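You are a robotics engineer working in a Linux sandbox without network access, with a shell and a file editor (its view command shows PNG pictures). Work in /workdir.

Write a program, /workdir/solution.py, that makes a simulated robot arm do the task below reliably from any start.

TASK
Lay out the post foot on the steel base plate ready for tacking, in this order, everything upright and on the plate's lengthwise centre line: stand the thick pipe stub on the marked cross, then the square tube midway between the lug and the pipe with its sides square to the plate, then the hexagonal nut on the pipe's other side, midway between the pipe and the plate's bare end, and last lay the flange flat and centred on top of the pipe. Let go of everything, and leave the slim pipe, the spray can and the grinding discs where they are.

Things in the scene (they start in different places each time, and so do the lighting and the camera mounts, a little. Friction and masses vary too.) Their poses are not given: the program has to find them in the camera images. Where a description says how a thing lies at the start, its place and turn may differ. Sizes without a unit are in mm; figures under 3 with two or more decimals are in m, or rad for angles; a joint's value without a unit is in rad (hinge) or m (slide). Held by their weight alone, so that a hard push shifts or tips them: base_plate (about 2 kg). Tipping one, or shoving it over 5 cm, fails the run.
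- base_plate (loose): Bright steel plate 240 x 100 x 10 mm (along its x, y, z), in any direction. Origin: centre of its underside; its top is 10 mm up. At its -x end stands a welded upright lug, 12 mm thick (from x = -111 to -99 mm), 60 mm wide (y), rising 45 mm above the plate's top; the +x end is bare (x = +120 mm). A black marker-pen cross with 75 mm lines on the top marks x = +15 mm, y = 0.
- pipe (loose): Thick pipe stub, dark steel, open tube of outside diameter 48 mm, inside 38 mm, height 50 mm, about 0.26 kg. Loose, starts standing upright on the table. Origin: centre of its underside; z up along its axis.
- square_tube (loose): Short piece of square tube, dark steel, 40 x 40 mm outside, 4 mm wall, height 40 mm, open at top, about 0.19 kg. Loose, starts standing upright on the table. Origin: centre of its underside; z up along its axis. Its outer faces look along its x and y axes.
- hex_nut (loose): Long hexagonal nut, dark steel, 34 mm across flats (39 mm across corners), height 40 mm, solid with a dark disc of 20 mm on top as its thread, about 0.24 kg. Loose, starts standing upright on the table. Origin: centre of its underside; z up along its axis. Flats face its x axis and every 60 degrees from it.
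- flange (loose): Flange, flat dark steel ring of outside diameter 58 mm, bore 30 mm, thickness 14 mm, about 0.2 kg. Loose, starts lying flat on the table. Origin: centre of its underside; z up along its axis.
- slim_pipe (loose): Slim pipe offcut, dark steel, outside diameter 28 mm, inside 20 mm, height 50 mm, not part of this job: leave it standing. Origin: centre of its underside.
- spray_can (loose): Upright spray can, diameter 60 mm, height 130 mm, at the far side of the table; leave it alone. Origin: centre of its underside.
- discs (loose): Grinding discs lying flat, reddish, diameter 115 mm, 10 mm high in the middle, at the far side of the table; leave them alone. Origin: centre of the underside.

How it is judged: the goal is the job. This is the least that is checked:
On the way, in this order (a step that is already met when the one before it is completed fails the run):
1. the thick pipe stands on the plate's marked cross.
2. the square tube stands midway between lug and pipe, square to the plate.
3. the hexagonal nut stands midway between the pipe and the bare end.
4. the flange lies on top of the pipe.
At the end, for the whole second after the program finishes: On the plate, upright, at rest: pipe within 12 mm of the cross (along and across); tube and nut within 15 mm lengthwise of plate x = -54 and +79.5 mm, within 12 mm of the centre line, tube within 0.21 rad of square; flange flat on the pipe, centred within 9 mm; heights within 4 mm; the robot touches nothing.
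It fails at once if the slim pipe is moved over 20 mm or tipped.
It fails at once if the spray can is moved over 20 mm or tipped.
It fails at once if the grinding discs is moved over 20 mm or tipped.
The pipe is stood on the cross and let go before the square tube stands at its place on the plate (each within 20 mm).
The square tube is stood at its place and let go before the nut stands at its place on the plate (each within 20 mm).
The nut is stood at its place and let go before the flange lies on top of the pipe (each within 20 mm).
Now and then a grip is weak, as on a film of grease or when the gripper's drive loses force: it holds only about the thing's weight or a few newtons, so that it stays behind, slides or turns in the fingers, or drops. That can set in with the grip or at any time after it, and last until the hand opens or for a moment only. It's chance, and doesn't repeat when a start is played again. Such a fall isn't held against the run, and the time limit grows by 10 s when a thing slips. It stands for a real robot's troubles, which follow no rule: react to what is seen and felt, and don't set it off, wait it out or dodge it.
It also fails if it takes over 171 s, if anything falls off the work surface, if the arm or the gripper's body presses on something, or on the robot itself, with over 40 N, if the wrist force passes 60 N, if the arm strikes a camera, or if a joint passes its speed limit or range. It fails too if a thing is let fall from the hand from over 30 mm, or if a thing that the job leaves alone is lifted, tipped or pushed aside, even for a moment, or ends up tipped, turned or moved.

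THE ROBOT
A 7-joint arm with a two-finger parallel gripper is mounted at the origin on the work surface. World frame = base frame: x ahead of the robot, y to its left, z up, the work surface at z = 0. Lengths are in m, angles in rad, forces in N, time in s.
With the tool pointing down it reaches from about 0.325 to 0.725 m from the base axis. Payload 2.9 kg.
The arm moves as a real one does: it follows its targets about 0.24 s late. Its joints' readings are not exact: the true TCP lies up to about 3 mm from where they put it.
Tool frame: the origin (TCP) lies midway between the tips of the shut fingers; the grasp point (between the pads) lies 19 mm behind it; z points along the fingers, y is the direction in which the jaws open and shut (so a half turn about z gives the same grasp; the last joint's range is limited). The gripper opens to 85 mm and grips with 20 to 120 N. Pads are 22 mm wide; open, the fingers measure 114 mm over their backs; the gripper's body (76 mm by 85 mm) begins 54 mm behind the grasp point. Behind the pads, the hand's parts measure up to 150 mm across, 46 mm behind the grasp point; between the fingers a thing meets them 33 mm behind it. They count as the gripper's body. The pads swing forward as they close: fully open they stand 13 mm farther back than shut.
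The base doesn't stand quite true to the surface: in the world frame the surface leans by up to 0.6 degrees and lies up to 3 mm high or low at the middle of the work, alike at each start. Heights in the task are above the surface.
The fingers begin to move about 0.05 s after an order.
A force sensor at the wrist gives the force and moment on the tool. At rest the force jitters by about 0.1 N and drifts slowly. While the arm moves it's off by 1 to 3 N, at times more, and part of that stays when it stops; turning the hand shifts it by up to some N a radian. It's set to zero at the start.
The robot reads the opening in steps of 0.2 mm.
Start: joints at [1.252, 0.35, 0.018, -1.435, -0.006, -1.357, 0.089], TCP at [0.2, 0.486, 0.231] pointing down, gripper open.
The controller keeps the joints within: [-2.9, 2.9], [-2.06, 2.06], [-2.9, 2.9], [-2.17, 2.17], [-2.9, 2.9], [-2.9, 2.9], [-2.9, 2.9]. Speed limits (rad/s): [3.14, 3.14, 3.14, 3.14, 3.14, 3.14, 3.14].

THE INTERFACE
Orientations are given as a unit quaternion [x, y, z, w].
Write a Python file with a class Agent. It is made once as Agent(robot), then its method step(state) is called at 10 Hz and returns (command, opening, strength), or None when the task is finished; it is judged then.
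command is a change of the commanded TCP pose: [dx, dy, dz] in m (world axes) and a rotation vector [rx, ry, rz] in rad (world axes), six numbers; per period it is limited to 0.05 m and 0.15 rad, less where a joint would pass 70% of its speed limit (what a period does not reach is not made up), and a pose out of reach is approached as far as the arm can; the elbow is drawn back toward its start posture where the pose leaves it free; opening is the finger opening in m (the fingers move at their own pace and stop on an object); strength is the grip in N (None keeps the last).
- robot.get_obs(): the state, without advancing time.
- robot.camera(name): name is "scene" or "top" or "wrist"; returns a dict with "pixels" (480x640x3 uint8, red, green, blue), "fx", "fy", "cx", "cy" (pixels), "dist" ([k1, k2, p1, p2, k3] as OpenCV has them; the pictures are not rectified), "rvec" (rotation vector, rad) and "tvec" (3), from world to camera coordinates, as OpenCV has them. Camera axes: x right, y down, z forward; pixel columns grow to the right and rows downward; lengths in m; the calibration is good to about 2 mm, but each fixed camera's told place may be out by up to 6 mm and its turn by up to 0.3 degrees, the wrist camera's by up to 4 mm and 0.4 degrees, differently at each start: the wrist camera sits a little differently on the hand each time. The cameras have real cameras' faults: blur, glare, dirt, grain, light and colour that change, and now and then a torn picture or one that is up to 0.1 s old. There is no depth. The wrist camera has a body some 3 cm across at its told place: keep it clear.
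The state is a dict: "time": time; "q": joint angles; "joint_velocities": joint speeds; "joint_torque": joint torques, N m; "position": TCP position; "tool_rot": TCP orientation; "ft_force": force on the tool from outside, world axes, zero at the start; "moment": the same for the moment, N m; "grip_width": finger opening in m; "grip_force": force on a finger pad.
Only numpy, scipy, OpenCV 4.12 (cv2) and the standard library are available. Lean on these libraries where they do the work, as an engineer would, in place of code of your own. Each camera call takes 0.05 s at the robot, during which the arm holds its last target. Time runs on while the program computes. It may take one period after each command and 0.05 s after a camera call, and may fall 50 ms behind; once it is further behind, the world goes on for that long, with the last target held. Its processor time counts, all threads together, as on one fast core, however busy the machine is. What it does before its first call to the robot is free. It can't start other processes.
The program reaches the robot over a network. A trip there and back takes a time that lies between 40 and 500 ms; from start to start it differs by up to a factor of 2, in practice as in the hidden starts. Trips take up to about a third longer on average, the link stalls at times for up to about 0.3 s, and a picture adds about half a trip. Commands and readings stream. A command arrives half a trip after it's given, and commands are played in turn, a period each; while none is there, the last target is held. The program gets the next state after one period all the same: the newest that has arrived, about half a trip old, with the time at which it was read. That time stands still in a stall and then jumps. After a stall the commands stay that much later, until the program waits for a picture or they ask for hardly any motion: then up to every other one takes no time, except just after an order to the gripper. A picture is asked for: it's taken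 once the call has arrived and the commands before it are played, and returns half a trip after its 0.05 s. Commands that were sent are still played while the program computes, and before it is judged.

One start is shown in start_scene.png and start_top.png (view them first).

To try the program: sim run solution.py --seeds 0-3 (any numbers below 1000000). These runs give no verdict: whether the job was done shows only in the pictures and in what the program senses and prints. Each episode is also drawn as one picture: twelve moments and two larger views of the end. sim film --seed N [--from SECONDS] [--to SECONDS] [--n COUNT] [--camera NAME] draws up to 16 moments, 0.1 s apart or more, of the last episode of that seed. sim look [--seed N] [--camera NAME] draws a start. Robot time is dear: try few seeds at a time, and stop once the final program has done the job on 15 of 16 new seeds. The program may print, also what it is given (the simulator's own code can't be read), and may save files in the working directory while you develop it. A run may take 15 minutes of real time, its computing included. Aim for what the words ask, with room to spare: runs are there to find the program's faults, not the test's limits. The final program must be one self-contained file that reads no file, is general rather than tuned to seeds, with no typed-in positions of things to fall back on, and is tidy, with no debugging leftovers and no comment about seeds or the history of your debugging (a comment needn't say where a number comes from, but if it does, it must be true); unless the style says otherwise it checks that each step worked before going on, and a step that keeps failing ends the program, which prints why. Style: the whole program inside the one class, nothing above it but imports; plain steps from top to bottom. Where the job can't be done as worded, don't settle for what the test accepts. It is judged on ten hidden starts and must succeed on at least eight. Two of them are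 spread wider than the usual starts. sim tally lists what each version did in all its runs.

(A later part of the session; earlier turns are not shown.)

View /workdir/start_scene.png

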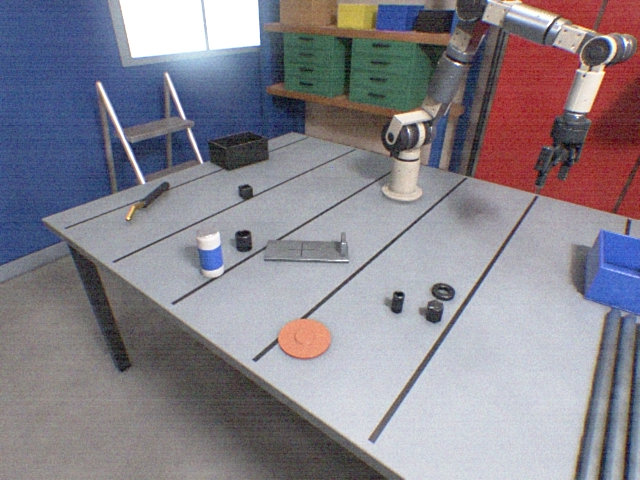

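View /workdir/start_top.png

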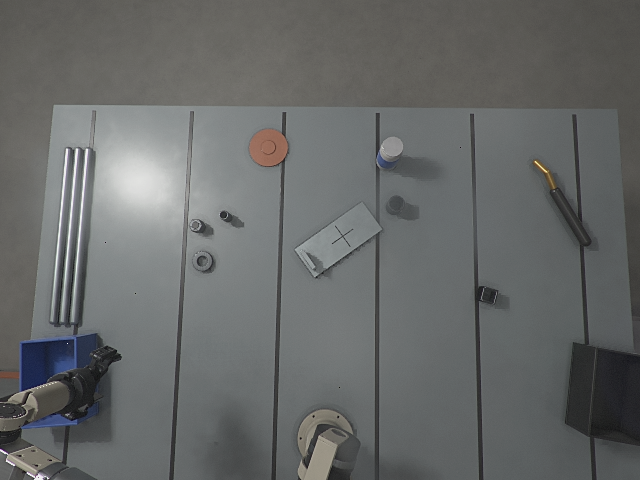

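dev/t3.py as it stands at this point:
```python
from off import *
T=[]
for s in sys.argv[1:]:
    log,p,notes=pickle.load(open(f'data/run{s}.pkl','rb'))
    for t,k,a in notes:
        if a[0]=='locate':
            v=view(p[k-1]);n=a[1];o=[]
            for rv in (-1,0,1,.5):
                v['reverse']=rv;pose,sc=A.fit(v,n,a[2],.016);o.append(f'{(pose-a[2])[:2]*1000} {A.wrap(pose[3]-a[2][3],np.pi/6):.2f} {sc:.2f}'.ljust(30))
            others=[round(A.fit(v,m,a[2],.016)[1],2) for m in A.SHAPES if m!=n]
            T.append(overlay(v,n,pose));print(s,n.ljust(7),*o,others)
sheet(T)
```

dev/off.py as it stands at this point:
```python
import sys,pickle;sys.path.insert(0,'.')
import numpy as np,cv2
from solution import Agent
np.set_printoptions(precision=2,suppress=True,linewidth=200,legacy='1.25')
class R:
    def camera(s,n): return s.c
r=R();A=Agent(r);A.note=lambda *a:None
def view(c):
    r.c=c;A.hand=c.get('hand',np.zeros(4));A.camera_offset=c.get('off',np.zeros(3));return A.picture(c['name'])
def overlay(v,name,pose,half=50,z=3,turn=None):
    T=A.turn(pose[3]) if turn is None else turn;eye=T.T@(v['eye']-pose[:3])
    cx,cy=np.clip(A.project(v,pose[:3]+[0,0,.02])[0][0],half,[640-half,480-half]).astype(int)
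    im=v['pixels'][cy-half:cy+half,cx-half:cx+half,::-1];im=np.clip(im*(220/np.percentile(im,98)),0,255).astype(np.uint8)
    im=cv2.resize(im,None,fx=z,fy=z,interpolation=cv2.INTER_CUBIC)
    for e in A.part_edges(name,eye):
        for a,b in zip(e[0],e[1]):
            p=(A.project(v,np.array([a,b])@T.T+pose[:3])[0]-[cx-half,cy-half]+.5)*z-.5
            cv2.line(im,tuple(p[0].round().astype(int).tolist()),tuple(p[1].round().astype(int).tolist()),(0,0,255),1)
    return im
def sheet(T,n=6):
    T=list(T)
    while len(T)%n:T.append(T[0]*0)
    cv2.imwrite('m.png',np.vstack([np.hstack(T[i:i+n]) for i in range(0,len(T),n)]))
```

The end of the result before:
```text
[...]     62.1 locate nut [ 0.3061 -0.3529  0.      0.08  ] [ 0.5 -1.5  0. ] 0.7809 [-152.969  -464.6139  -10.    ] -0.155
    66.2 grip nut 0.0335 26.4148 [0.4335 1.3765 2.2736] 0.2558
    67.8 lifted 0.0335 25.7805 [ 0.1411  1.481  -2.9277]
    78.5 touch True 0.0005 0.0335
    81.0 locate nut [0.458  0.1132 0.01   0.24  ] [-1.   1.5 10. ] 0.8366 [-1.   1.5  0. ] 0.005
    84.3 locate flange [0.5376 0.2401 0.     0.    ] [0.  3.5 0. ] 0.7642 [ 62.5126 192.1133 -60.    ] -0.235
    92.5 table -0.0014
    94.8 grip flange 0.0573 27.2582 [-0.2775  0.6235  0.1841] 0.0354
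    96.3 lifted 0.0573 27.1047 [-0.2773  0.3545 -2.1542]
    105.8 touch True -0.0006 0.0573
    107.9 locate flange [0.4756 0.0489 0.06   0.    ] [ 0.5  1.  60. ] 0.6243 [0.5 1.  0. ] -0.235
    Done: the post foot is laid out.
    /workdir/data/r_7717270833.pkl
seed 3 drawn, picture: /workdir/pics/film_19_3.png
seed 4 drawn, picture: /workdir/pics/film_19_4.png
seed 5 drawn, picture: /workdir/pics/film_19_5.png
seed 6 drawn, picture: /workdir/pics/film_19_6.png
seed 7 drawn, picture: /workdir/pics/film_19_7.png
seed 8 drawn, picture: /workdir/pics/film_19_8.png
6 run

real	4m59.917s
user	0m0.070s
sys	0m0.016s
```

```bash
cd /workdir; python3 - <<'E'
import pickle,numpy as np
np.set_printoptions(precision=2,suppress=True,linewidth=200,legacy='1.25')
log,p,notes=pickle.load(open('data/run6.pkl','rb'))
v=np.array([l['joint_velocities'] for l in log]);i=np.abs(v).max(1).argmax()
for l in log[i-6:i+5]:print(round(l['time'],1),l['hand'],l['q'],l['joint_velocities'])
for s in (3,4,5,6,7,8):
    log,p,notes=pickle.load(open(f'data/run{s}.pkl','rb'))
    q=np.array([l['q'] for l in log]);print(s,q.min(0),q.max(0))
    print('  pics',[round(c['st']['time'],1) for c in p])
    for n in notes:
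        if n[2][0]=='route':print('  ',round(n[0],1),n[2][1:])
    print('  nb',[(n[2][1],n[2][2][:2].round(1).tolist(),round(n[2][3],2)) for n in notes if n[2][0]=='  neighbour'])
E
python3 dev/t3.py 4 5 6 7
```

View /workdir/m.png

```text
6.5 [ 0.54 -0.05  0.15  0.22] [ 0.1   0.48 -0.16 -1.49  0.07 -1.18 -0.72] [ 0.08  0.02 -0.11  0.02  0.05  0.    0.82]
6.6 [ 0.54 -0.05  0.15  0.13] [ 0.11  0.48 -0.17 -1.49  0.08 -1.18 -0.63] [ 0.07  0.02 -0.11  0.01  0.05  0.    0.83]
6.7 [ 0.54 -0.05  0.15  0.04] [ 0.12  0.48 -0.18 -1.49  0.09 -1.18 -0.55] [ 0.07  0.02 -0.11  0.02  0.06  0.    0.85]
6.8 [ 0.54 -0.05  0.15 -0.04] [ 0.12  0.48 -0.19 -1.49  0.09 -1.18 -0.47] [ 0.07  0.02 -0.1   0.01  0.05 -0.01  0.85]
6.9 [ 0.54 -0.05  0.15 -0.13] [ 0.13  0.48 -0.2  -1.49  0.1  -1.18 -0.39] [ 0.07  0.02 -0.1   0.01  0.05  0.    0.86]
7.0 [ 0.54 -0.05  0.15 -0.22] [ 0.14  0.49 -0.21 -1.48  0.1  -1.18 -0.29] [ 0.07  0.02 -0.09  0.01  0.05  0.    0.86]
7.1 [ 0.54 -0.05  0.15 -0.31] [ 0.14  0.49 -0.22 -1.48  0.11 -1.18 -0.21] [ 0.06  0.02 -0.09  0.01  0.05  0.    0.86]
7.2 [ 0.54 -0.05  0.15 -0.39] [ 0.15  0.49 -0.23 -1.48  0.11 -1.18 -0.14] [ 0.06  0.02 -0.09  0.01  0.05  0.    0.85]
7.3 [ 0.54 -0.05  0.15 -0.48] [ 0.16  0.49 -0.24 -1.48  0.12 -1.18 -0.04] [ 0.06  0.02 -0.09  0.01  0.05 -0.01  0.85]
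7.4 [ 0.54 -0.05  0.15 -0.57] [ 0.16  0.49 -0.24 -1.48  0.12 -1.18  0.04] [ 0.06  0.02 -0.08  0.01  0.05 -0.    0.85]
7.5 [ 0.54 -0.05  0.15 -0.66] [ 0.17  0.5  -0.25 -1.48  0.13 -1.18  0.11] [ 0.06  0.02 -0.08  0.01  0.05 -0.    0.84]
3 [-0.52  0.16 -0.36 -2.05 -0.15 -1.42 -1.09] [ 1.26  0.94  0.23 -0.9   0.14 -0.73  1.12]
  pics [0.0, 0.0, 5.5, 9.9, 13.2, 19.4, 22.3, 31.1, 34.0, 40.9, 41.7, 53.2, 57.6, 65.9, 69.8, 76.2, 80.8, 90.3, 93.5, 107.0, 111.6, 121.1]
   19.4 ([[459.0, 202.0, 55.0], [459.0, 191.0, 55.0], [460.0, 162.0, 55.0], [461.0, 123.0, 55.0], [463.0, 80.0, 55.0], [464.0, 41.0, 55.0], [465.0, 12.0, 55.0], [465.0, 1.0, 55.0]], array([0.35, 0.51]))
   53.2 ([[644.0, 235.0, 45.0], [627.0, 228.0, 45.0], [582.0, 208.0, 45.0], [524.0, 176.0, 45.0], [464.0, 135.0, 45.0], [416.0, 85.0, 45.0], [392.0, 28.0, 45.0], [405.0, -33.0, 45.0]], array([0.73, 0.51]))
   76.2 ([[370.0, -294.0, 45.0], [397.0, -232.0, 45.0], [434.0, -183.0, 45.0], [475.0, -143.0, 45.0], [511.0, -106.0, 45.0], [536.0, -68.0, 45.0], [542.0, -24.0, 45.0], [521.0, 32.0, 45.0]], array([-0.92,  0.51]))
   107.0 ([[616.0, -321.0, 30.0], [612.0, -311.0, 30.0], [601.0, -283.0, 30.0], [583.0, -241.0, 30.0], [560.0, -188.0, 30.0], [533.0, -127.0, 30.0], [501.0, -63.0, 80.0], [467.0, 1.0, 80.0]], array([-0.52,  0.52]))
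  nb [('slim pipe', [-2.0, 0.0], 0.72), ('slim pipe', [-1.5, -1.0], 0.67), ('slim pipe', [-1.5, -1.5], 0.61), ('slim pipe', [-1.5, -1.5], 0.6), ('pipe', [-1.0, 0.0], 0.74), ('pipe', [0.5, 0.5], 0.71), ('tube', [0.0, 0.5], 0.64), ('tube', [0.0, 0.0], 0.78), ('nut', [0.0, -0.5], 0.95)]
4 [-0.29  0.21 -0.31 -1.88 -0.19 -1.46 -1.09] [ 1.26  0.94  0.28 -0.81  0.16 -0.71  1.11]
  pics [0.0, 0.0, 5.2, 9.9, 13.6, 19.1, 23.5, 33.5, 36.1, 42.2, 45.7, 55.1, 58.5, 65.7, 68.1, 72.1, 83.9, 88.1, 96.3, 98.9, 111.7, 115.3, 124.3]
   19.1 ([[493.0, 386.0, 55.0], [547.0, 350.0, 55.0], [573.0, 289.0, 55.0], [579.0, 214.0, 55.0], [571.0, 135.0, 55.0], [556.0, 65.0, 55.0], [542.0, 15.0, 55.0], [536.0, -4.0, 55.0]], array([0.7 , 0.51]))
   42.2 ([[481.0, 267.0, 45.0], [468.0, 210.0, 45.0], [469.0, 174.0, 45.0], [481.0, 152.0, 45.0], [501.0, 134.0, 45.0], [528.0, 113.0, 45.0], [561.0, 81.0, 45.0], [596.0, 30.0, 45.0]], array([0.52, 0.51]))
   83.9 ([[678.0, 204.0, 45.0], [663.0, 199.0, 45.0], [624.0, 183.0, 45.0], [574.0, 156.0, 45.0], [523.0, 121.0, 45.0], [482.0, 76.0, 45.0], [464.0, 24.0, 45.0], [480.0, -36.0, 45.0]], array([-0.48,  0.51]))
   111.7 ([[425.0, -196.0, 30.0], [478.0, -159.0, 30.0], [512.0, -121.0, 49.0], [532.0, -85.0, 80.0], [540.0, -53.0, 80.0], [542.0, -27.0, 80.0], [540.0, -10.0, 80.0], [538.0, -3.0, 80.0]], array([-0.35,  0.52]))
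  nb [('tube', [0.0, 4.5], 0.85), ('pipe', [2.0, 1.0], 0.68), ('pipe', [-2.0, -1.5], 0.64), ('tube', [-2.5, -2.5], 0.68), ('tube', [-1.5, -1.5], 0.76), ('nut', [2.5, 1.0], 0.77)]
5 [-0.68  0.21 -0.34 -1.88 -0.2  -1.36 -1.09] [ 1.26  0.84  0.31 -1.1   0.22 -0.86  1.47]
  pics [0.0, 0.0, 5.5, 9.8, 14.1, 19.9, 26.1, 35.7, 38.8, 44.9, 49.3, 59.8, 62.9, 68.9, 72.1, 81.7, 84.7, 97.8, 102.7, 111.8]
   19.9 ([[442.0, 405.0, 55.0], [415.0, 327.0, 55.0], [410.0, 227.0, 55.0], [422.0, 122.0, 55.0], [448.0, 25.0, 55.0], [482.0, -46.0, 55.0], [522.0, -75.0, 55.0], [562.0, -48.0, 55.0]], array([ 0.7 , -1.35]))
   44.9 ([[609.0, 264.0, 45.0], [626.0, 201.0, 45.0], [642.0, 150.0, 45.0], [653.0, 110.0, 45.0], [653.0, 79.0, 45.0], [639.0, 55.0, 45.0], [605.0, 36.0, 61.0], [547.0, 20.0, 52.0]], array([-0.2 , -1.35]))
   68.9 ([[490.0, -266.0, 45.0], [495.0, -257.0, 45.0], [507.0, -235.0, 45.0], [524.0, -205.0, 45.0], [542.0, -172.0, 45.0], [559.0, -141.0, 45.0], [571.0, -119.0, 45.0], [576.0, -111.0, 45.0]], array([-0.36, -1.35]))
   97.8 ([[503.0, -395.0, 30.0], [498.0, -378.0, 30.0], [486.0, -333.0, 30.0], [475.0, -270.0, 30.0], [470.0, -200.0, 30.0], [479.0, -133.0, 34.0], [508.0, -79.0, 80.0], [564.0, -49.0, 80.0]], array([-0.7 , -1.35]))
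  nb [('slim pipe', [-8.5, 0.5], 0.84), ('pipe', [0.0, 1.0], 0.66), ('flange', [1.5, 3.0], 0.67), ('pipe', [2.0, -1.5], 0.54), ('tube', [1.0, -2.0], 0.53), ('tube', [0.5, -1.0], 0.63), ('nut', [-0.5, 1.0], 0.98)]
6 [-0.64  0.19 -0.32 -1.93 -0.15 -1.36 -1.09] [ 1.26  0.8   0.26 -1.14  0.16 -0.82  1.09]
  pics [0.0, 0.0, 5.1, 9.2, 13.2, 20.1, 25.3, 33.0, 36.0, 41.7, 46.2, 54.0, 57.2, 62.6, 66.5, 75.2, 77.5, 88.3, 91.6, 99.6]
   20.1 ([[330.0, 375.0, 55.0], [350.0, 352.0, 55.0], [401.0, 292.0, 55.0], [465.0, 211.0, 55.0], [527.0, 122.0, 55.0], [570.0, 41.0, 55.0], [579.0, -19.0, 55.0], [537.0, -42.0, 55.0]], array([ 0.87, -0.79]))
   41.7 ([[503.0, -399.0, 45.0], [496.0, -383.0, 45.0], [479.0, -340.0, 47.0], [459.0, -277.0, 47.0], [443.0, -203.0, 47.0], [438.0, -126.0, 45.0], [451.0, -53.0, 45.0], [488.0, 7.0, 45.0]], array([-1.33, -0.79]))
   62.6 ([[588.0, 180.0, 45.0], [594.0, 172.0, 45.0], [608.0, 148.0, 45.0], [624.0, 113.0, 45.0], [635.0, 68.0, 45.0], [636.0, 18.0, 45.0], [621.0, -35.0, 45.0], [582.0, -88.0, 45.0]], array([ 0.6 , -0.79]))
   88.3 ([[468.0, -276.0, 30.0], [472.0, -263.0, 30.0], [482.0, -229.0, 30.0], [496.0, -184.0, 30.0], [511.0, -134.0, 77.0], [525.0, -89.0, 80.0], [535.0, -55.0, 80.0], [538.0, -42.0, 80.0]], array([-0.52, -0.79]))
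  nb [('flange', [0.5, -2.0], 0.84), ('pipe', [-0.5, 0.0], 0.63), ('pipe', [0.0, 0.5], 0.65), ('tube', [0.0, 1.0], 0.63), ('tube', [0.0, 0.5], 0.67), ('nut', [-0.5, -0.5], 1.1)]
7 [-0.4   0.22 -0.31 -2.04 -0.16 -1.41 -1.38] [ 1.26  0.91  0.28 -0.93  0.15 -0.68  1.09]
  pics [0.0, 0.0, 6.1, 10.0, 13.1, 19.0, 23.1, 31.4, 34.3, 40.1, 44.1, 59.8, 63.0, 69.0, 73.8, 83.0, 86.1, 98.2, 102.4, 111.7]
   19.0 ([[608.0, -260.0, 55.0], [602.0, -243.0, 55.0], [588.0, -199.0, 55.0], [569.0, -139.0, 55.0], [547.0, -74.0, 55.0], [528.0, -14.0, 55.0], [514.0, 30.0, 55.0], [508.0, 47.0, 55.0]], array([-0.35,  1.42]))
   40.1 ([[530.0, 325.0, 45.0], [531.0, 323.0, 45.0], [532.0, 313.0, 45.0], [533.0, 296.0, 45.0], [534.0, 269.0, 45.0], [532.0, 230.0, 76.0], [527.0, 180.0, 88.0], [519.0, 115.0, 80.0]], array([1.21, 1.42]))
   69.0 ([[623.0, 301.0, 45.0], [625.0, 283.0, 45.0], [628.0, 234.0, 45.0], [627.0, 168.0, 45.0], [618.0, 98.0, 45.0], [597.0, 35.0, 45.0], [558.0, -7.0, 45.0], [498.0, -17.0, 45.0]], array([0.68, 1.42]))
   98.2 ([[345.0, 282.0, 30.0], [346.0, 270.0, 30.0], [348.0, 240.0, 30.0], [357.0, 198.0, 30.0], [374.0, 150.0, 30.0], [403.0, 105.0, 30.0], [447.0, 68.0, 80.0], [509.0, 47.0, 80.0]], array([0.7 , 1.42]))
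  nb [('nut', [-0.5, 2.0], 1.01), ('pipe', [0.0, 0.5], 0.62), ('pipe', [0.5, -1.5], 0.74), ('tube', [0.0, -0.5], 0.85), ('tube', [0.0, -1.0], 0.83), ('nut', [-0.5, 2.0], 0.73)]
8 [-0.71  0.2  -0.39 -2.16 -0.11 -1.36 -1.51] [ 1.26  0.84  0.16 -1.1   0.24 -0.75  1.51]
  pics [0.0, 0.0, 5.1, 9.2, 12.5, 17.9, 22.2, 31.2, 34.5, 40.5, 44.6, 58.7, 62.1, 67.8, 72.9, 81.0, 84.3, 96.3, 100.0, 107.9]
   17.9 ([[361.0, 296.0, 55.0], [367.0, 282.0, 55.0], [383.0, 247.0, 55.0], [405.0, 199.0, 55.0], [429.0, 146.0, 55.0], [452.0, 98.0, 55.0], [468.0, 63.0, 55.0], [474.0, 49.0, 55.0]], array([ 0.7 , -1.34]))
   40.5 ([[583.0, -316.0, 45.0], [580.0, -308.0, 45.0], [572.0, -286.0, 45.0], [559.0, -251.0, 45.0], [543.0, -205.0, 45.0], [526.0, -149.0, 45.0], [508.0, -87.0, 88.0], [490.0, -18.0, 80.0]], array([-0.08, -1.34]))
   67.8 ([[306.0, -353.0, 45.0], [334.0, -284.0, 45.0], [346.0, -204.0, 45.0], [352.0, -122.0, 45.0], [357.0, -42.0, 45.0], [372.0, 28.0, 45.0], [403.0, 81.0, 45.0], [459.0, 112.0, 45.0]], array([-0.44,  1.81]))
   96.3 ([[538.0, 240.0, 30.0], [547.0, 177.0, 30.0], [542.0, 130.0, 62.0], [530.0, 95.0, 80.0], [512.0, 72.0, 80.0], [494.0, 57.0, 80.0], [481.0, 50.0, 80.0], [475.0, 48.0, 80.0]], array([ 0.35, -1.34]))
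  nb [('pipe', [0.5, 0.5], 0.68), ('pipe', [-2.5, 2.0], 0.57), ('tube', [-3.5, 3.0], 0.68), ('slim pipe', [-3.0, 1.0], 0.74), ('tube', [3.0, -3.0], 0.93), ('nut', [0.5, -3.0], 0.57)]
4 pipe    [-19. -19.] 0.00 0.00          [-19. -19.] 0.00 0.00          [-19. -19.] 0.00 0.00          [-19. -19.] 0.00 0.00          [0.0, 0.0, 0.0, 0.0]
4 pipe    [0. 0.] 0.00 0.65              [0. 0.] 0.00 0.65              [0. 0.] 0.00 0.65              [0. 0.] 0.00 0.65              [0.39, 0.59, 0.49, 0.42]
4 tube    [13. 19.] -0.20 0.06           [13.  18.5] -0.12 0.10         [-13.5  12.5] 0.08 0.15        [-12.5  12.5] 0.08 0.10        [0.05, 0.07, 0.07, 0.07]
4 tube    [0. 0.] 0.00 0.72              [0. 0.] 0.00 0.73              [0. 0.] 0.00 0.74              [0. 0.] 0.00 0.74              [0.37, 0.41, 0.31, 0.38]
4 nut     [0. 0.] 0.00 0.65              [0. 0.] 0.00 0.65              [0. 0.] 0.00 0.65              [0. 0.] 0.00 0.65              [0.36, 0.29, 0.31, 0.34]
4 nut     [0. 0.] 0.00 0.95              [0. 0.] 0.00 0.95              [0. 0.] 0.00 0.95              [0. 0.] 0.00 0.95              [0.37, 0.33, 0.38, 0.37]
4 nut     [-14.5  15. ] 0.04 0.03        [-13.5  15. ] 0.08 0.03        [-13.5  15. ] 0.08 0.03        [-13.5  15. ] 0.08 0.03        [0.01, 0.02, 0.01, 0.01]
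4 nut     [0. 0.] 0.00 1.00              [0. 0.] 0.00 1.00              [0. 0.] 0.00 1.00              [0. 0.] 0.00 1.00              [0.33, 0.4, 0.38, 0.34]
4 flange  [ -8. -18.] 0.00 0.14          [-8.5 -4.5] 0.00 0.16          [ -3.5 -15. ] 0.00 0.25        [ -3.5 -15. ] 0.00 0.21        [0.91, 0.51, 0.45, 0.36]
4 flange  [0. 0.] 0.00 0.52              [0. 0.] 0.00 0.54              [0. 0.] 0.00 0.55              [0. 0.] 0.00 0.54              [0.36, 0.3, 0.5, 0.42]
5 pipe    [-19. -19.] 0.00 0.00          [-19. -19.] 0.00 0.00          [-19. -19.] 0.00 0.00          [-19. -19.] 0.00 0.00          [0.0, 0.0, 0.0, 0.0]
5 pipe    [-1.5 -2.5] 0.00 0.51          [0. 0.] 0.00 0.54              [0. 0.] 0.00 0.62              [0. 0.] 0.00 0.58              [0.3, 0.5, 0.42, 0.49]
5 tube    [-15.  -10.5] -0.04 0.06       [-16.5 -11. ] -0.12 0.08       [-17.    1.5] -0.20 0.14       [-16.   -3.5] -0.16 0.10       [0.05, 0.08, 0.1, 0.03]
5 tube    [-2.  8.] 0.00 0.55            [0. 0.] 0.00 0.59              [0. 0.] 0.00 0.78              [0. 0.] 0.00 0.68              [0.37, 0.51, 0.37, 0.45]
5 nut     [-17.  19.] 0.00 0.27          [-17.5  19. ] -0.04 0.29       [-16.  19.] -0.16 0.31         [-16.  19.] -0.16 0.30         [0.29, 0.28, 0.12, 0.31]
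5 nut     [-0.5 -0.5] 0.00 0.40          [0. 0.] 0.00 0.58              [0. 0.] 0.00 0.75              [0. 0.] 0.00 0.66              [0.23, 0.25, 0.26, 0.33]
5 flange  [-19. -19.] 0.00 0.00          [-19. -19.] 0.00 0.00          [-19. -19.] 0.00 0.00          [-19. -19.] 0.00 0.00          [0.0, 0.0, 0.0, 0.0]
5 flange  [0.  0.5] 0.00 0.44            [0. 0.] 0.00 0.48              [0. 0.] 0.00 0.54              [0. 0.] 0.00 0.51              [0.34, 0.29, 0.44, 0.31]
6 pipe    [-19. -19.] 0.00 0.00          [-19. -19.] 0.00 0.00          [-19. -19.] 0.00 0.00          [-19. -19.] 0.00 0.00          [0.0, 0.0, 0.0, 0.0]
6 pipe    [0.5 0. ] 0.00 0.55            [0. 0.] 0.00 0.57              [0. 0.] 0.00 0.59              [0. 0.] 0.00 0.58              [0.37, 0.58, 0.39, 0.35]
6 tube    [-19. -19.] 0.13 0.00          [-19. -19.] 0.13 0.00          [-19. -19.] 0.13 0.00          [-19. -19.] 0.13 0.00          [0.0, 0.0, 0.0, 0.0]
6 tube    [ 3. -3.] 0.04 0.50            [ 3. -3.] 0.04 0.50            [-0.5  1. ] 0.08 0.56          [0. 0.] 0.04 0.50              [0.41, 0.36, 0.39, 0.32]
6 nut     [-19. -19.] -0.08 0.00         [-19. -19.] -0.08 0.00         [-19. -19.] -0.08 0.00         [-19. -19.] -0.08 0.00         [0.0, 0.0, 0.0, 0.0]
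6 nut     [ 7.5 -8.5] -0.08 0.48         [ 0.  -0.5] 0.00 0.59          [0. 0.] 0.00 0.72              [ 0.  -0.5] 0.00 0.65          [0.35, 0.36, 0.33, 0.3]
6 flange  [2.5 0. ] 0.00 0.24            [2.5 0. ] 0.00 0.24            [-6.  12.5] 0.00 0.23          [2.5 0. ] 0.00 0.24            [0.42, 0.34, 0.42, 0.36]
6 flange  [0.  0.5] 0.00 0.52            [0.  0.5] 0.00 0.60            [0. 0.] 0.00 0.68              [0.  0.5] 0.00 0.64            [0.34, 0.27, 0.47, 0.4]
7 pipe    [-19. -19.] 0.00 0.00          [-19. -19.] 0.00 0.00          [-19. -19.] 0.00 0.00          [-19. -19.] 0.00 0.00          [0.0, 0.0, 0.0, 0.0]
7 pipe    [0. 0.] 0.00 0.72              [0. 0.] 0.00 0.72              [0. 0.] 0.00 0.72              [0. 0.] 0.00 0.72              [0.31, 0.55, 0.55, 0.41]
7 tube    [ 1. 16.] 0.04 0.06            [ 1. 16.] 0.04 0.06            [ 1. 16.] 0.00 0.06            [ 1. 16.] 0.04 0.06            [0.04, 0.08, 0.05, 0.0]
7 tube    [0.5 4.5] 0.00 0.56            [ 0. -1.] 0.04 0.61            [0. 0.] 0.00 0.78              [0. 0.] 0.00 0.69              [0.31, 0.45, 0.33, 0.35]
7 nut     [-19. -19.] -0.08 0.00         [-19. -19.] -0.08 0.00         [-19. -19.] -0.08 0.00         [-19. -19.] -0.08 0.00         [0.0, 0.0, 0.0, 0.0]
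7 nut     [-1.  1.] 0.08 0.52            [-1.  1.] 0.08 0.71            [ 0.  -0.5] 0.00 0.92          [ 0.  -0.5] 0.00 0.82          [0.33, 0.28, 0.37, 0.33]
7 flange  [-1. -1.] 0.00 0.14            [-1. -1.] 0.00 0.15            [-10.    5.5] 0.00 0.16        [-10.    5.5] 0.00 0.15        [0.11, 0.16, 0.23, 0.15]
7 flange  [-0.5  0. ] 0.00 0.44          [0. 0.] 0.00 0.55              [0. 0.] 0.00 0.66              [0. 0.] 0.00 0.60              [0.36, 0.26, 0.53, 0.37]
```

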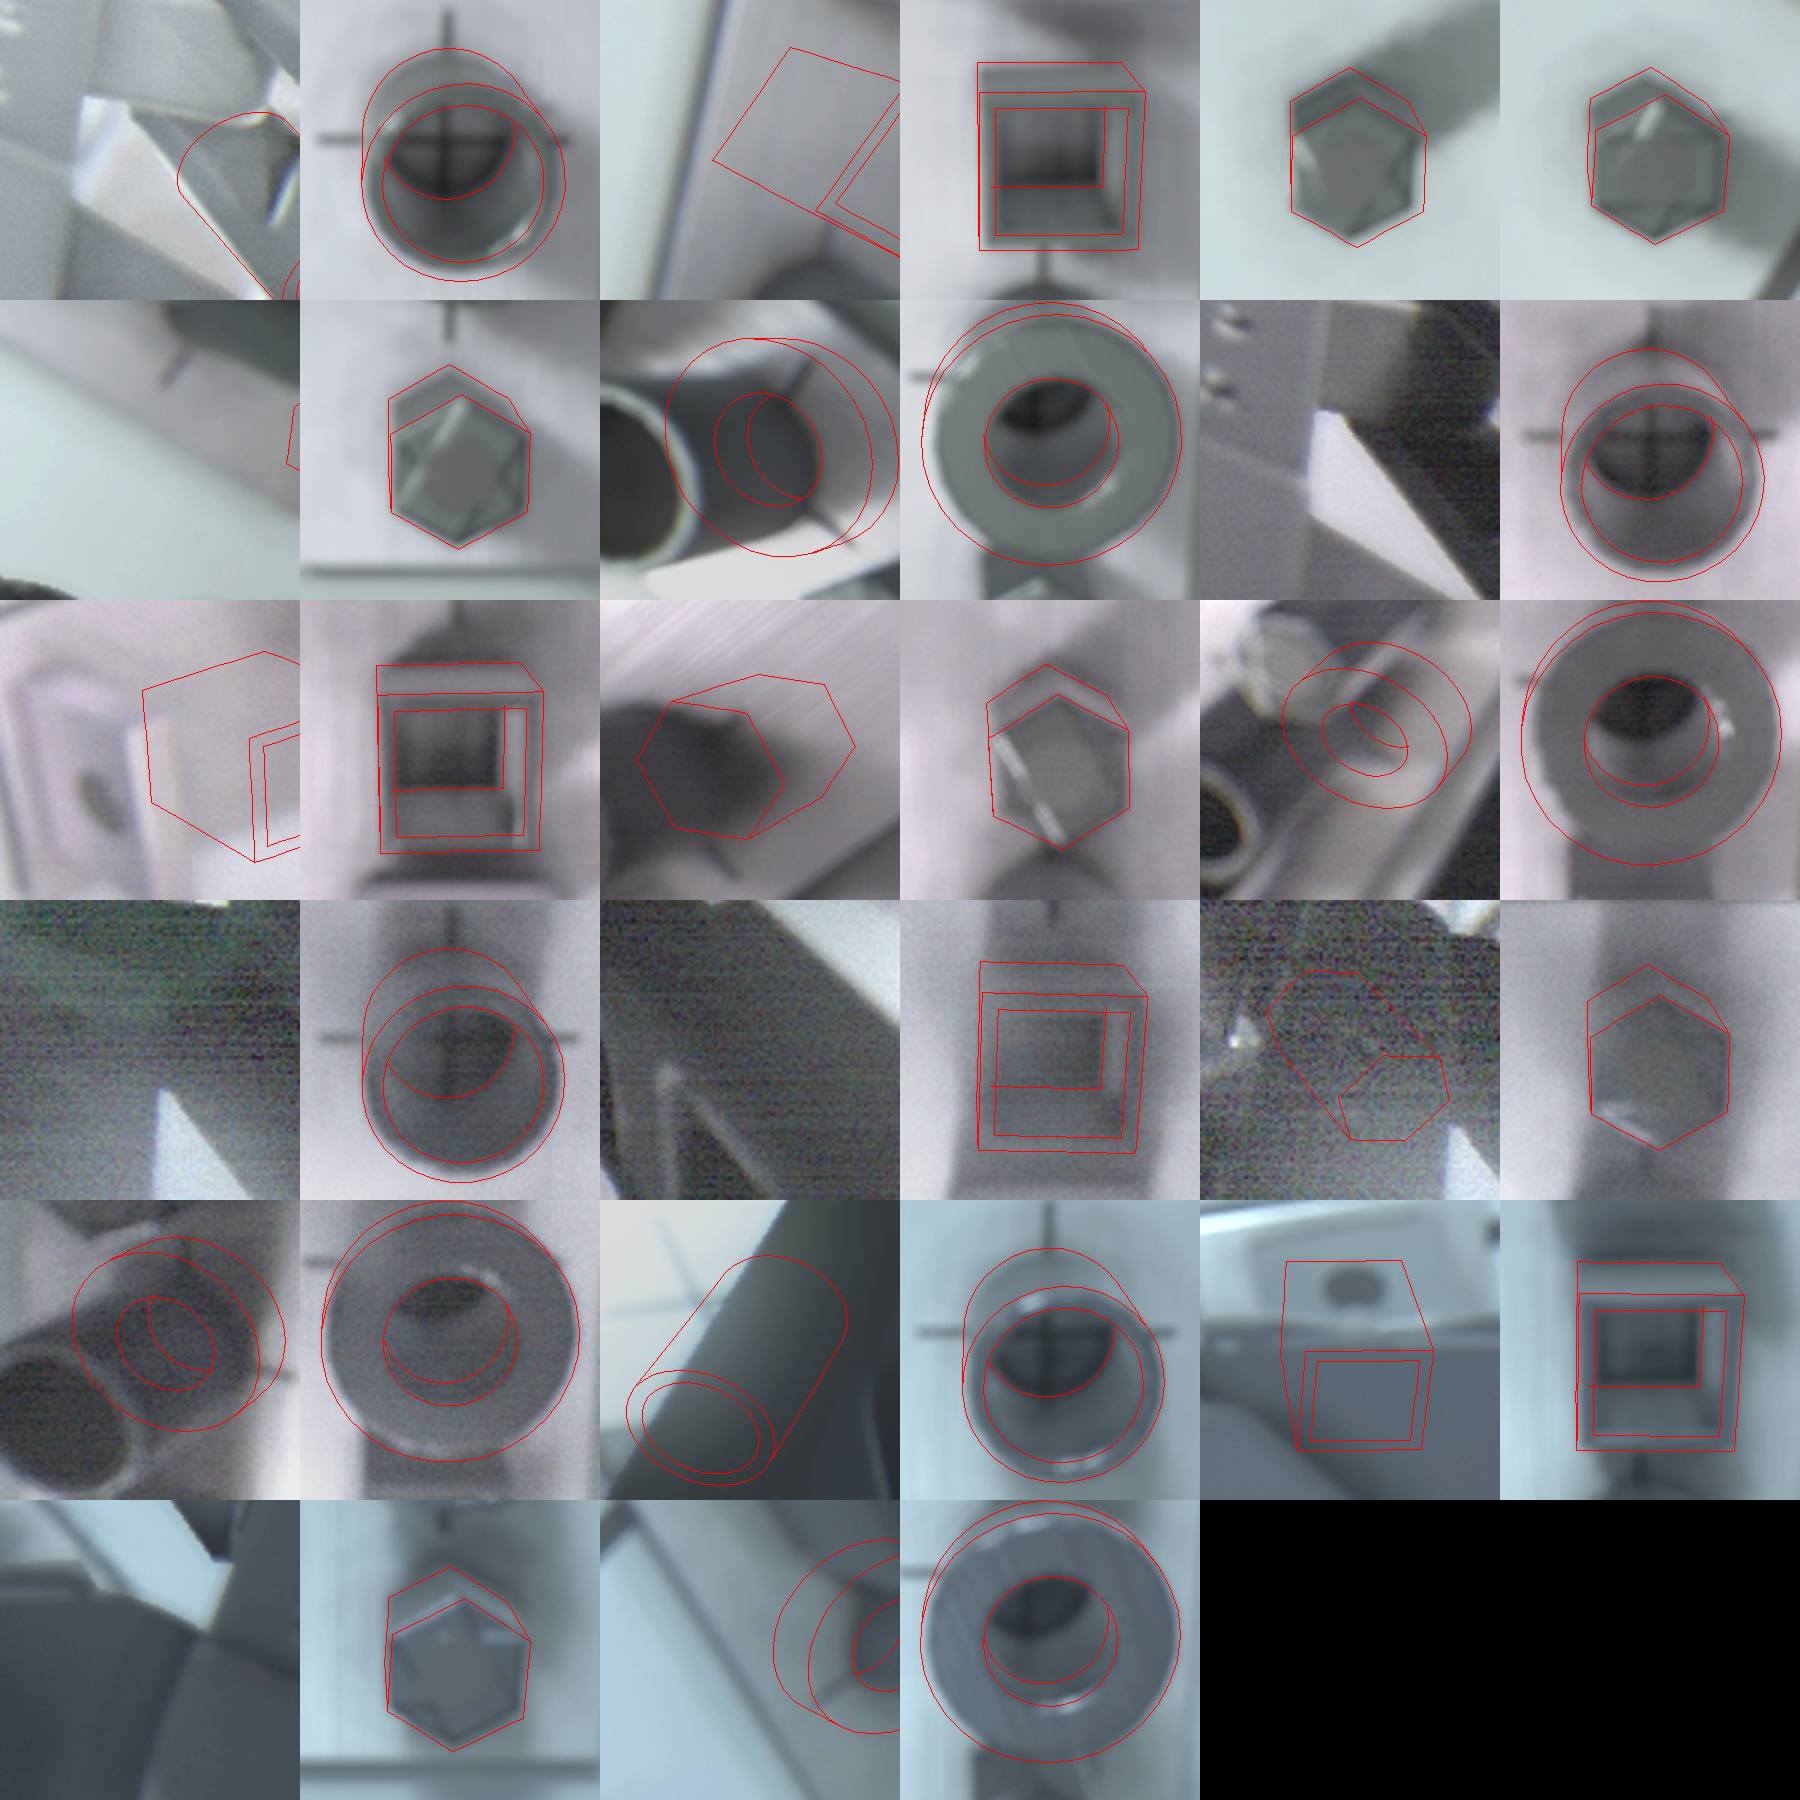

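```bash
cd /workdir; python3 - <<'E'
import pickle,numpy as np
np.set_printoptions(precision=2,suppress=True,linewidth=220,legacy='1.25')
for s in (4,5,6,8):
    log,p,notes=pickle.load(open(f'data/run{s}.pkl','rb'))
    v=np.array([l['joint_velocities'] for l in log]);q=np.array([l['q'] for l in log]);t=np.array([l['time'] for l in log])
    j=np.abs(v[1:-1]-(v[2:]+v[:-2])/2)
    for i in np.argsort(-j.max(1))[:5]+1: print(s,round(t[i],1),v[i],log[i]['grip_width'],log[i]['hand'])
log,p,notes=pickle.load(open('data/run6.pkl','rb'))
for l in log:
    if 15<l['time']<20.5 or 85<l['time']<87.5: print('%.2f'%l['time'],(l['position']-l['hand'][:3])*1000,l['joint_velocities'],l['ft_force'],'%.1f %.1f'%(l['grip_width']*1000,l['grip_force']))
log,p,notes=pickle.load(open('data/run4.pkl','rb'))
for l in log:
    if 63.5<l['time']<66: print('%.2f'%l['time'],l['position']*1000,l['ft_force'],'%.1f %.1f'%(l['grip_width']*1000,l['grip_force']))
E
cat > dev/t4.py <<'E'
from off import *
import collections
D=[]
for s in sys.argv[1:]:
    log,p,notes=pickle.load(open(f'data/run{s}.pkl','rb'))
    for t,k,a in notes:
        if a[0]=='locate':
            v=view(p[k-1]);n=a[1];g=a[2].copy();g[:2]=p[k-1]['hand'][:2];D.append((v,n,g))
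S0=dict(A.SHAPES)
for do,di in ((0,0),(.001,0),(.001,.001),(.002,0),(.002,.001),(.002,.002),(.003,.001)):
    A.SHAPES={k:(s,o-do,max(i-di,0),h) for k,(s,o,i,h) in S0.items()}
    r=collections.defaultdict(list)
    for v,n,g in D:r[n].append(A.fit(v,n,g,.012)[1])
    print(do,di,{k:(round(np.mean(x),2),round(min(x),2)) for k,x in r.items()})
E
python3 dev/t4.py 1 2 3 4 5 6 7 8
```

```text
4 56.5 [ 0.2   0.15 -0.06  0.24 -0.   -0.09  0.77] 0.085002 [ 0.64  0.13  0.14 -0.09]
4 82.1 [ 0.02 -0.01 -0.04  0.05  0.03 -0.05 -0.23] 0.033666 [ 0.68  0.2   0.01 -0.48]
4 41.2 [ 0.    0.   -0.01  0.01  0.01 -0.05  0.21] 0.039618 [0.48 0.27 0.04 0.52]
4 56.3 [ 0.03  0.03 -0.01  0.11  0.   -0.04  0.33] 0.085002 [ 0.64  0.12  0.14 -0.  ]
4 56.7 [ 0.19  0.09 -0.04  0.16  0.02 -0.06  0.51] 0.085002 [ 0.66  0.16  0.14 -0.26]
5 37.8 [ 0.17  0.13 -0.02  0.18 -0.13 -0.08 -0.33] 0.085002 [ 0.61  0.26  0.14 -0.18]
5 70.3 [ 0.23  0.02 -0.14  0.05  0.1  -0.01  0.8 ] 0.033479999999999996 [ 0.53 -0.19  0.04 -1.  ]
5 70.0 [ 0.04  0.   -0.04  0.01  0.03  0.    0.17] 0.033479999999999996 [ 0.51 -0.23  0.04 -0.79]
5 9.3 [-0.01 -0.    0.03  0.    0.01 -0.    0.33] 0.085002 [ 0.56 -0.05  0.14 -1.19]
5 37.7 [ 0.02  0.1   0.11  0.13 -0.09 -0.1  -0.24] 0.085002 [ 0.61  0.25  0.14 -0.21]
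6 85.1 [ 0.   -0.01 -0.   -0.   -0.   -0.01  0.09] 0.082026 [ 0.47 -0.28 -0.   -0.52]
6 35.3 [-0.37  0.19  0.05  0.32  0.   -0.13  0.03] 0.085002 [ 0.5  -0.4   0.14 -1.33]
6 43.9 [ 0.23 -0.12 -0.02 -0.21  0.02  0.02  0.03] 0.039618 [ 0.44 -0.16  0.04 -0.86]
6 42.4 [-0.01 -0.04  0.03 -0.   -0.02 -0.   -0.14] 0.039618 [ 0.49 -0.36  0.04 -1.18]
6 63.2 [ 0.01  0.   -0.01  0.    0.01 -0.    0.  ] 0.033479999999999996 [0.59 0.18 0.04 0.43]
8 2.7 [-0.21 -0.01  0.1  -0.08  0.02  0.08 -0.34] 0.085002 [0.4  0.17 0.17 1.19]
8 93.0 [-0.    0.    0.    0.   -0.   -0.02  0.14] 0.082026 [ 0.54  0.24 -0.    0.35]
8 93.1 [-0.01 -0.01  0.01 -0.01  0.01 -0.07 -0.15] 0.082026 [ 0.54  0.24 -0.    0.35]
8 2.6 [-0.18 -0.03 -0.22 -0.1   0.04  0.05 -0.26] 0.085002 [0.39 0.19 0.17 1.19]
8 2.5 [-0.35 -0.06 -0.17 -0.19  0.03  0.12 -0.52] 0.085002 [0.37 0.21 0.18 1.19]
15.07 [-0.83  0.15 26.36] [ 0.03  0.08 -0.03 -0.05  0.    0.13 -0.01] [ 0.51 -0.31  0.55] 72.0 0.0
15.17 [-0.91  0.06 26.48] [ 0.03  0.09 -0.04 -0.04  0.01  0.13 -0.01] [0.28 0.18 0.14] 72.0 0.0
15.27 [-1.01 -0.07 26.6 ] [ 0.03  0.07 -0.05 -0.03  0.01  0.11 -0.01] [ 0.46  0.06 -0.29] 72.0 0.0
15.38 [-1.05 -0.12 26.51] [ 0.04  0.05 -0.04 -0.02  0.02  0.08 -0.01] [0.45 0.25 0.04] 72.0 0.0
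15.47 [-1.02 -0.08 26.36] [ 0.03  0.05 -0.04 -0.01  0.02  0.06 -0.01] [-0.1  -0.08  0.  ] 72.0 0.0
15.57 [-1.   -0.05 24.73] [ 0.03  0.06 -0.04 -0.02  0.01  0.08 -0.02] [-0.02  0.03  0.07] 72.0 0.0
15.68 [-1.   -0.05 21.01] [ 0.04  0.07 -0.04 -0.03  0.02  0.1  -0.02] [ 0.56 -0.02  0.33] 72.0 0.0
15.78 [-1.03 -0.08 16.49] [ 0.03  0.08 -0.04 -0.03  0.02  0.11 -0.01] [ 0.5  -0.54  0.32] 72.0 0.0
15.88 [-1.08 -0.14 11.81] [ 0.03  0.08 -0.04 -0.03  0.01  0.1  -0.01] [ 0.41 -0.42 -0.29] 72.0 0.0
15.97 [-1.1  -0.17  7.7 ] [ 0.03  0.07 -0.03 -0.02  0.02  0.09 -0.01] [0.22 0.13 0.22] 72.0 0.0
16.07 [-1.11 -0.19  4.56] [ 0.03  0.05 -0.03 -0.01  0.02  0.06 -0.02] [-0.12  0.11  0.48] 72.0 0.0
16.18 [-1.1  -0.19  2.59] [ 0.03  0.03 -0.03 -0.    0.02  0.03 -0.02] [ 0.07 -0.29  0.29] 72.0 0.0
16.26 [-1.08 -0.18  1.7 ] [ 0.02  0.02 -0.03 -0.    0.02  0.02 -0.01] [ 0.48 -0.23  0.11] 72.0 0.0
16.38 [-1.2  -0.35  0.99] [ 0.02  0.01 -0.03  0.    0.02  0.01 -0.02] [ 0.19 -0.12  0.26] 72.0 0.0
16.47 [-1.36 -0.57  0.64] [ 0.02  0.01 -0.03 -0.    0.02 -0.   -0.02] [ 0.41 -0.11  0.15] 72.0 0.0
16.57 [-1.59 -0.88  0.33] [ 0.02  0.01 -0.03 -0.    0.02  0.   -0.02] [ 0.48 -0.04  0.13] 72.0 0.0
16.67 [-1.78 -1.15  0.11] [ 0.02  0.01 -0.03  0.    0.02 -0.   -0.01] [ 0.54 -0.22  0.16] 72.0 0.0
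16.77 [-1.98 -1.42 -0.09] [ 0.02 -0.   -0.02 -0.    0.02  0.   -0.01] [ 0.46 -0.35 -0.06] 72.0 0.0
16.87 [-2.18 -1.68 -0.28] [ 0.02  0.   -0.02  0.    0.02 -0.   -0.01] [ 0.37 -0.15  0.3 ] 72.0 0.0
16.98 [0. 0. 0.] [ 0.02  0.   -0.02  0.02  0.02  0.   -0.01] [ 0.07 -0.47  0.2 ] 72.0 0.0
17.05 [0.39 0.52 0.32] [ 0.02  0.   -0.02  0.02  0.01 -0.01 -0.01] [ 0.24 -0.4   0.09] 72.0 0.0
17.05 [0.39 0.52 0.32] [ 0.02  0.   -0.02  0.02  0.01 -0.01 -0.01] [ 0.24 -0.4   0.09] 72.0 0.0
17.27 [0.9  1.21 0.72] [ 0.02  0.01 -0.02  0.01  0.01  0.   -0.01] [ 0.24 -0.02  0.12] 72.0 0.0
17.38 [1.01 1.38 0.81] [ 0.02  0.   -0.02  0.01  0.02  0.   -0.01] [0.23 0.06 0.07] 69.6 0.0
17.47 [1.07 1.45 0.84] [ 0.01  0.   -0.02  0.01  0.01  0.   -0.01] [ 0.36 -0.1   0.  ] 56.5 0.0
17.57 [1.45 1.51 1.09] [ 0.01  0.03 -0.01  0.01 -0.02 -0.01 -0.01] [0.69 0.23 5.99] 46.5 28.1
17.68 [1.43 1.61 1.13] [ 0.01  0.   -0.01  0.    0.01 -0.   -0.01] [ 0.52 -0.1   1.62] 46.5 27.4
17.77 [1.44 1.61 0.06] [ 0.01  0.   -0.02  0.01  0.02 -0.01 -0.01] [ 0.51 -0.25  2.39] 46.5 27.5
17.85 [ 1.43  1.6  -2.08] [ 0.01  0.   -0.02  0.01  0.01 -0.   -0.01] [ 0.46 -0.42  2.41] 46.5 27.5
17.96 [ 1.44  1.6  -5.28] [ 0.01  0.   -0.02  0.    0.01 -0.01 -0.01] [ 0.52 -0.46  2.84] 46.5 27.5
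18.07 [ 1.43  1.61 -9.56] [ 0.01 -0.   -0.01  0.    0.01  0.   -0.01] [ 0.69 -0.53  3.36] 46.5 27.5
18.18 [  1.43   1.61 -14.89] [ 0.01  0.   -0.01  0.    0.01  0.   -0.01] [ 0.73 -0.54  3.53] 46.5 27.5
18.27 [  1.43   1.61 -20.22] [ 0.01  0.   -0.01 -0.    0.02  0.   -0.01] [ 0.91 -0.35  2.59] 46.5 27.5
18.37 [  1.44   1.61 -24.48] [ 0.01  0.   -0.01 -0.    0.01  0.01 -0.02] [ 0.85 -0.16  2.41] 46.5 27.4
18.47 [  1.01   1.4  -27.63] [ 0.01 -0.   -0.01  0.01  0.02 -0.06 -0.01] [ 0.96  0.52 -1.26] 46.5 27.1
18.57 [ -0.74   0.37 -28.67] [ 0.01 -0.05 -0.01  0.02  0.01 -0.1  -0.01] [ 0.14 -0.09 -2.96] 46.5 26.9
18.67 [ -0.28   0.55 -25.48] [ 0.01 -0.09 -0.02  0.04  0.   -0.09 -0.01] [ 0.45 -0.42 -2.4 ] 46.5 26.9
18.77 [  0.38   1.06 -19.31] [ 0.01 -0.09 -0.01  0.04  0.01 -0.11 -0.  ] [ 0.61  0.07 -1.62] 46.5 26.9
18.87 [  0.73   1.31 -14.21] [ 0.01 -0.08 -0.02  0.04  0.01 -0.11 -0.  ] [-0.16 -0.01 -2.56] 46.5 27.0
18.94 [  0.9    1.42 -10.47] [ 0.01 -0.07 -0.01  0.04  0.   -0.1  -0.01] [-0.14  0.17 -1.94] 46.5 27.0
19.07 [ 1.03  1.48 -5.18] [ 0.01 -0.05 -0.01  0.03  0.01 -0.07 -0.  ] [-0.08  0.03 -1.88] 46.5 27.0
19.18 [ 1.07  1.47 -2.43] [ 0.01 -0.03 -0.01  0.02  0.   -0.05 -0.  ] [-0.04  0.26 -2.11] 46.5 27.0
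19.27 [ 1.08  1.47 -0.84] [ 0.   -0.02 -0.01  0.01  0.   -0.03 -0.01] [ 0.23 -0.01 -2.43] 46.5 27.0
19.37 [1.06 1.43 0.05] [ 0.   -0.01 -0.01  0.01  0.01 -0.01 -0.  ] [ 0.33 -0.07 -2.17] 46.5 27.0
19.47 [1.05 1.42 0.47] [ 0.01 -0.   -0.01  0.    0.   -0.01 -0.  ] [ 0.34 -0.06 -2.15] 46.5 27.0
19.57 [1.05 1.42 0.69] [ 0.01  0.   -0.01  0.    0.01 -0.   -0.01] [ 0.38 -0.07 -2.06] 46.5 27.0
19.67 [1.06 1.43 0.79] [ 0.01 -0.   -0.01  0.    0.01 -0.   -0.  ] [ 0.36 -0.13 -2.1 ] 46.5 27.0
19.77 [1.08 1.45 0.89] [ 0.   -0.   -0.01  0.    0.    0.   -0.01] [ 0.34 -0.27 -2.22] 46.5 27.0
19.85 [1.09 1.47 0.96] [ 0.01 -0.   -0.01  0.    0.01 -0.   -0.01] [ 0.38 -0.07 -2.14] 46.5 27.0
19.96 [1.11 1.5  1.05] [ 0.01  0.   -0.01  0.01  0.01 -0.    0.  ] [ 0.4  -0.07 -2.09] 46.5 27.0
20.07 [-0.13  0.14  0.88] [ 0.    0.   -0.01  0.01  0.   -0.   -0.01] [ 0.35  0.1  -2.14] 46.5 27.0
85.10 [-0.31  0.09 -9.63] [ 0.   -0.01 -0.   -0.   -0.   -0.01  0.09] [ 0.56 -1.35  5.06] 82.0 2.5
85.20 [-2.04  0.9  -8.88] [ 0.   -0.04 -0.   -0.   -0.   -0.09 -0.03] [-0.06 -0.71 -0.21] 82.0 0.0
85.29 [-2.52  1.13 -6.56] [ 0.   -0.05 -0.    0.   -0.   -0.04 -0.02] [ 0.52 -1.03 -0.49] 82.0 0.0
85.40 [-2.52  1.14 -4.32] [ 0.   -0.03 -0.    0.   -0.   -0.02 -0.02] [ 0.62 -0.89  0.12] 82.0 0.0
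85.50 [-1.93  1.08 -2.75] [-0.   -0.02 -0.    0.02 -0.   -0.01 -0.01] [ 0.78 -0.98 -0.03] 82.0 0.0
85.59 [-1.08  0.68 -1.62] [-0.   -0.01  0.    0.01  0.   -0.01 -0.01] [ 0.82 -1.15 -0.25] 82.0 0.0
85.67 [-0.69  0.46 -1.04] [ 0.   -0.01  0.    0.01 -0.   -0.   -0.01] [ 0.39 -1.12 -0.11] 82.0 0.0
85.78 [-0.38  0.32 -0.66] [-0.   -0.    0.    0.    0.   -0.   -0.01] [ 0.45 -1.   -0.  ] 82.0 0.0
85.90 [-0.17  0.22 -0.43] [-0.  0.  0.  0.  0. -0. -0.] [ 0.47 -1.09  0.23] 82.0 0.0
85.99 [-0.09  0.19 -0.34] [-0.  0.  0. -0.  0.  0. -0.] [ 0.63 -0.98  0.14] 82.0 0.0
86.10 [-0.02  0.16 -0.28] [ 0. -0. -0.  0. -0.  0. -0.] [ 0.44 -0.98  0.17] 71.8 0.0
86.19 [-0.    0.14 -0.27] [ 0.    0.    0.   -0.   -0.02 -0.    0.02] [ 0.44 -0.88  0.09] 58.8 0.2
86.28 [ 0.39 -0.08  0.26] [ 0.   -0.01 -0.   -0.01  0.01  0.   -0.02] [ 0.57 -1.08 -0.99] 56.7 27.5
86.40 [ 0.33 -0.06  0.25] [ 0.    0.   -0.    0.    0.   -0.01 -0.  ] [ 0.31 -1.03  0.02] 56.7 27.6
86.49 [ 0.35 -0.05  0.24] [-0. -0.  0.  0.  0.  0. -0.] [ 0.29 -0.95  0.4 ] 55.6 35.1
86.60 [ 0.35 -0.05  0.24] [ 0.  0.  0. -0.  0.  0. -0.] [ 0.26 -0.92  0.3 ] 55.6 35.1
86.70 [ 0.35 -0.06 -0.87] [ 0. -0. -0.  0.  0. -0. -0.] [ 0.43 -0.83  0.18] 55.8 30.0
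86.79 [ 0.35 -0.05 -3.01] [-0.    0.    0.    0.   -0.    0.01  0.  ] [ 0.35 -0.99 -0.41] 55.8 28.5
86.87 [ 0.35 -0.05 -6.21] [ 0. -0.  0.  0. -0.  0.  0.] [ 0.39 -1.   -0.67] 55.8 28.5
87.00 [  0.35  -0.05 -10.47] [-0.  0. -0. -0.  0. -0.  0.] [ 0.45 -0.93 -0.65] 55.8 28.5
87.10 [  0.33  -0.03 -15.81] [-0.   -0.    0.   -0.   -0.    0.    0.01] [ 0.56 -1.09 -0.97] 55.8 28.5
87.20 [ -0.23   0.27 -20.42] [ 0.   -0.03 -0.01  0.    0.   -0.04  0.01] [ 0.29 -0.77 -2.87] 55.8 28.3
87.29 [ -0.79   0.56 -22.83] [-0.   -0.04  0.    0.02 -0.   -0.08  0.  ] [ 0.35 -0.74 -2.96] 55.8 28.3
87.39 [ -0.52   0.42 -22.52] [ 0.   -0.06  0.    0.02  0.   -0.07  0.  ] [ 0.59 -1.18 -2.77] 55.8 28.3
63.58 [674.37 208.83  12.97] [0.31 0.42 0.36] 58.0 0.0
63.67 [674.22 208.78  12.79] [0.22 0.43 0.21] 58.0 0.0
63.78 [674.03 208.73  12.6 ] [ 0.39  0.21 -0.07] 46.1 0.0
63.88 [673.94 208.84  12.73] [-2.23  0.09  0.16] 33.7 25.1
63.98 [674.4  209.02  12.67] [0.43 0.35 0.74] 33.7 25.4
64.07 [674.35 209.    12.63] [0.29 0.39 1.63] 33.5 27.0
64.17 [674.29 208.96  12.4 ] [0.52 0.34 1.29] 33.9 13.4
64.28 [674.17 208.89  11.97] [0.26 0.36 1.17] 33.9 12.5
64.38 [674.17 208.9   11.9 ] [0.17 0.28 0.12] 33.9 12.4
64.48 [674.12 208.89  12.  ] [ 0.57  0.27 -1.2 ] 33.9 12.2
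64.58 [674.07 208.86  12.45] [ 0.46  0.49 -1.04] 33.9 12.0
64.67 [673.95 208.8   13.06] [ 0.39  0.38 -0.99] 33.9 11.7
64.76 [673.79 208.69  13.71] [ 0.28  0.62 -1.07] 33.9 11.4
64.88 [673.26 208.42  15.11] [ 0.65  0.46 -1.39] 33.9 10.8
64.95 [673.17 208.36  18.51] [ 0.09  0.81 -1.85] 33.9 9.7
65.05 [673.85 208.68  25.06] [-0.28  0.59 -1.53] 33.7 12.3
65.15 [674.31 208.77  31.14] [ 0.17  0.22 -1.  ] 33.5 12.5
65.28 [674.34 209.14  37.25] [-0.29  1.26  0.18] 28.8 0.7
65.38 [674.68 208.88  40.94] [0.04 1.41 0.24] 12.6 0.0
65.46 [674.75 208.62  42.77] [ 0.22  0.41 -0.19] 0.6 0.0
65.57 [674.64 208.65  43.97] [ 0.31  0.43 -0.33] 0.0 0.0
65.67 [674.59 208.71  44.48] [-0.07  0.37 -0.36] 0.0 0.0
0 0 {'pipe': (0.72, 0.59), 'tube': (0.71, 0.53), 'nut': (0.82, 0.55), 'flange': (0.71, 0.53)}
0.001 0 {'pipe': (0.75, 0.63), 'tube': (0.73, 0.53), 'nut': (0.85, 0.6), 'flange': (0.75, 0.58)}
0.001 0.001 {'pipe': (0.75, 0.61), 'tube': (0.74, 0.54), 'nut': (0.85, 0.6), 'flange': (0.73, 0.57)}
0.002 0 {'pipe': (0.76, 0.64), 'tube': (0.74, 0.51), 'nut': (0.83, 0.58), 'flange': (0.77, 0.63)}
0.002 0.001 {'pipe': (0.75, 0.63), 'tube': (0.74, 0.53), 'nut': (0.83, 0.58), 'flange': (0.75, 0.64)}
0.002 0.002 {'pipe': (0.73, 0.6), 'tube': (0.73, 0.52), 'nut': (0.83, 0.58), 'flange': (0.72, 0.61)}
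0.003 0.001 {'pipe': (0.74, 0.61), 'tube': (0.73, 0.51), 'nut': (0.77, 0.56), 'flange': (0.74, 0.65)}
```

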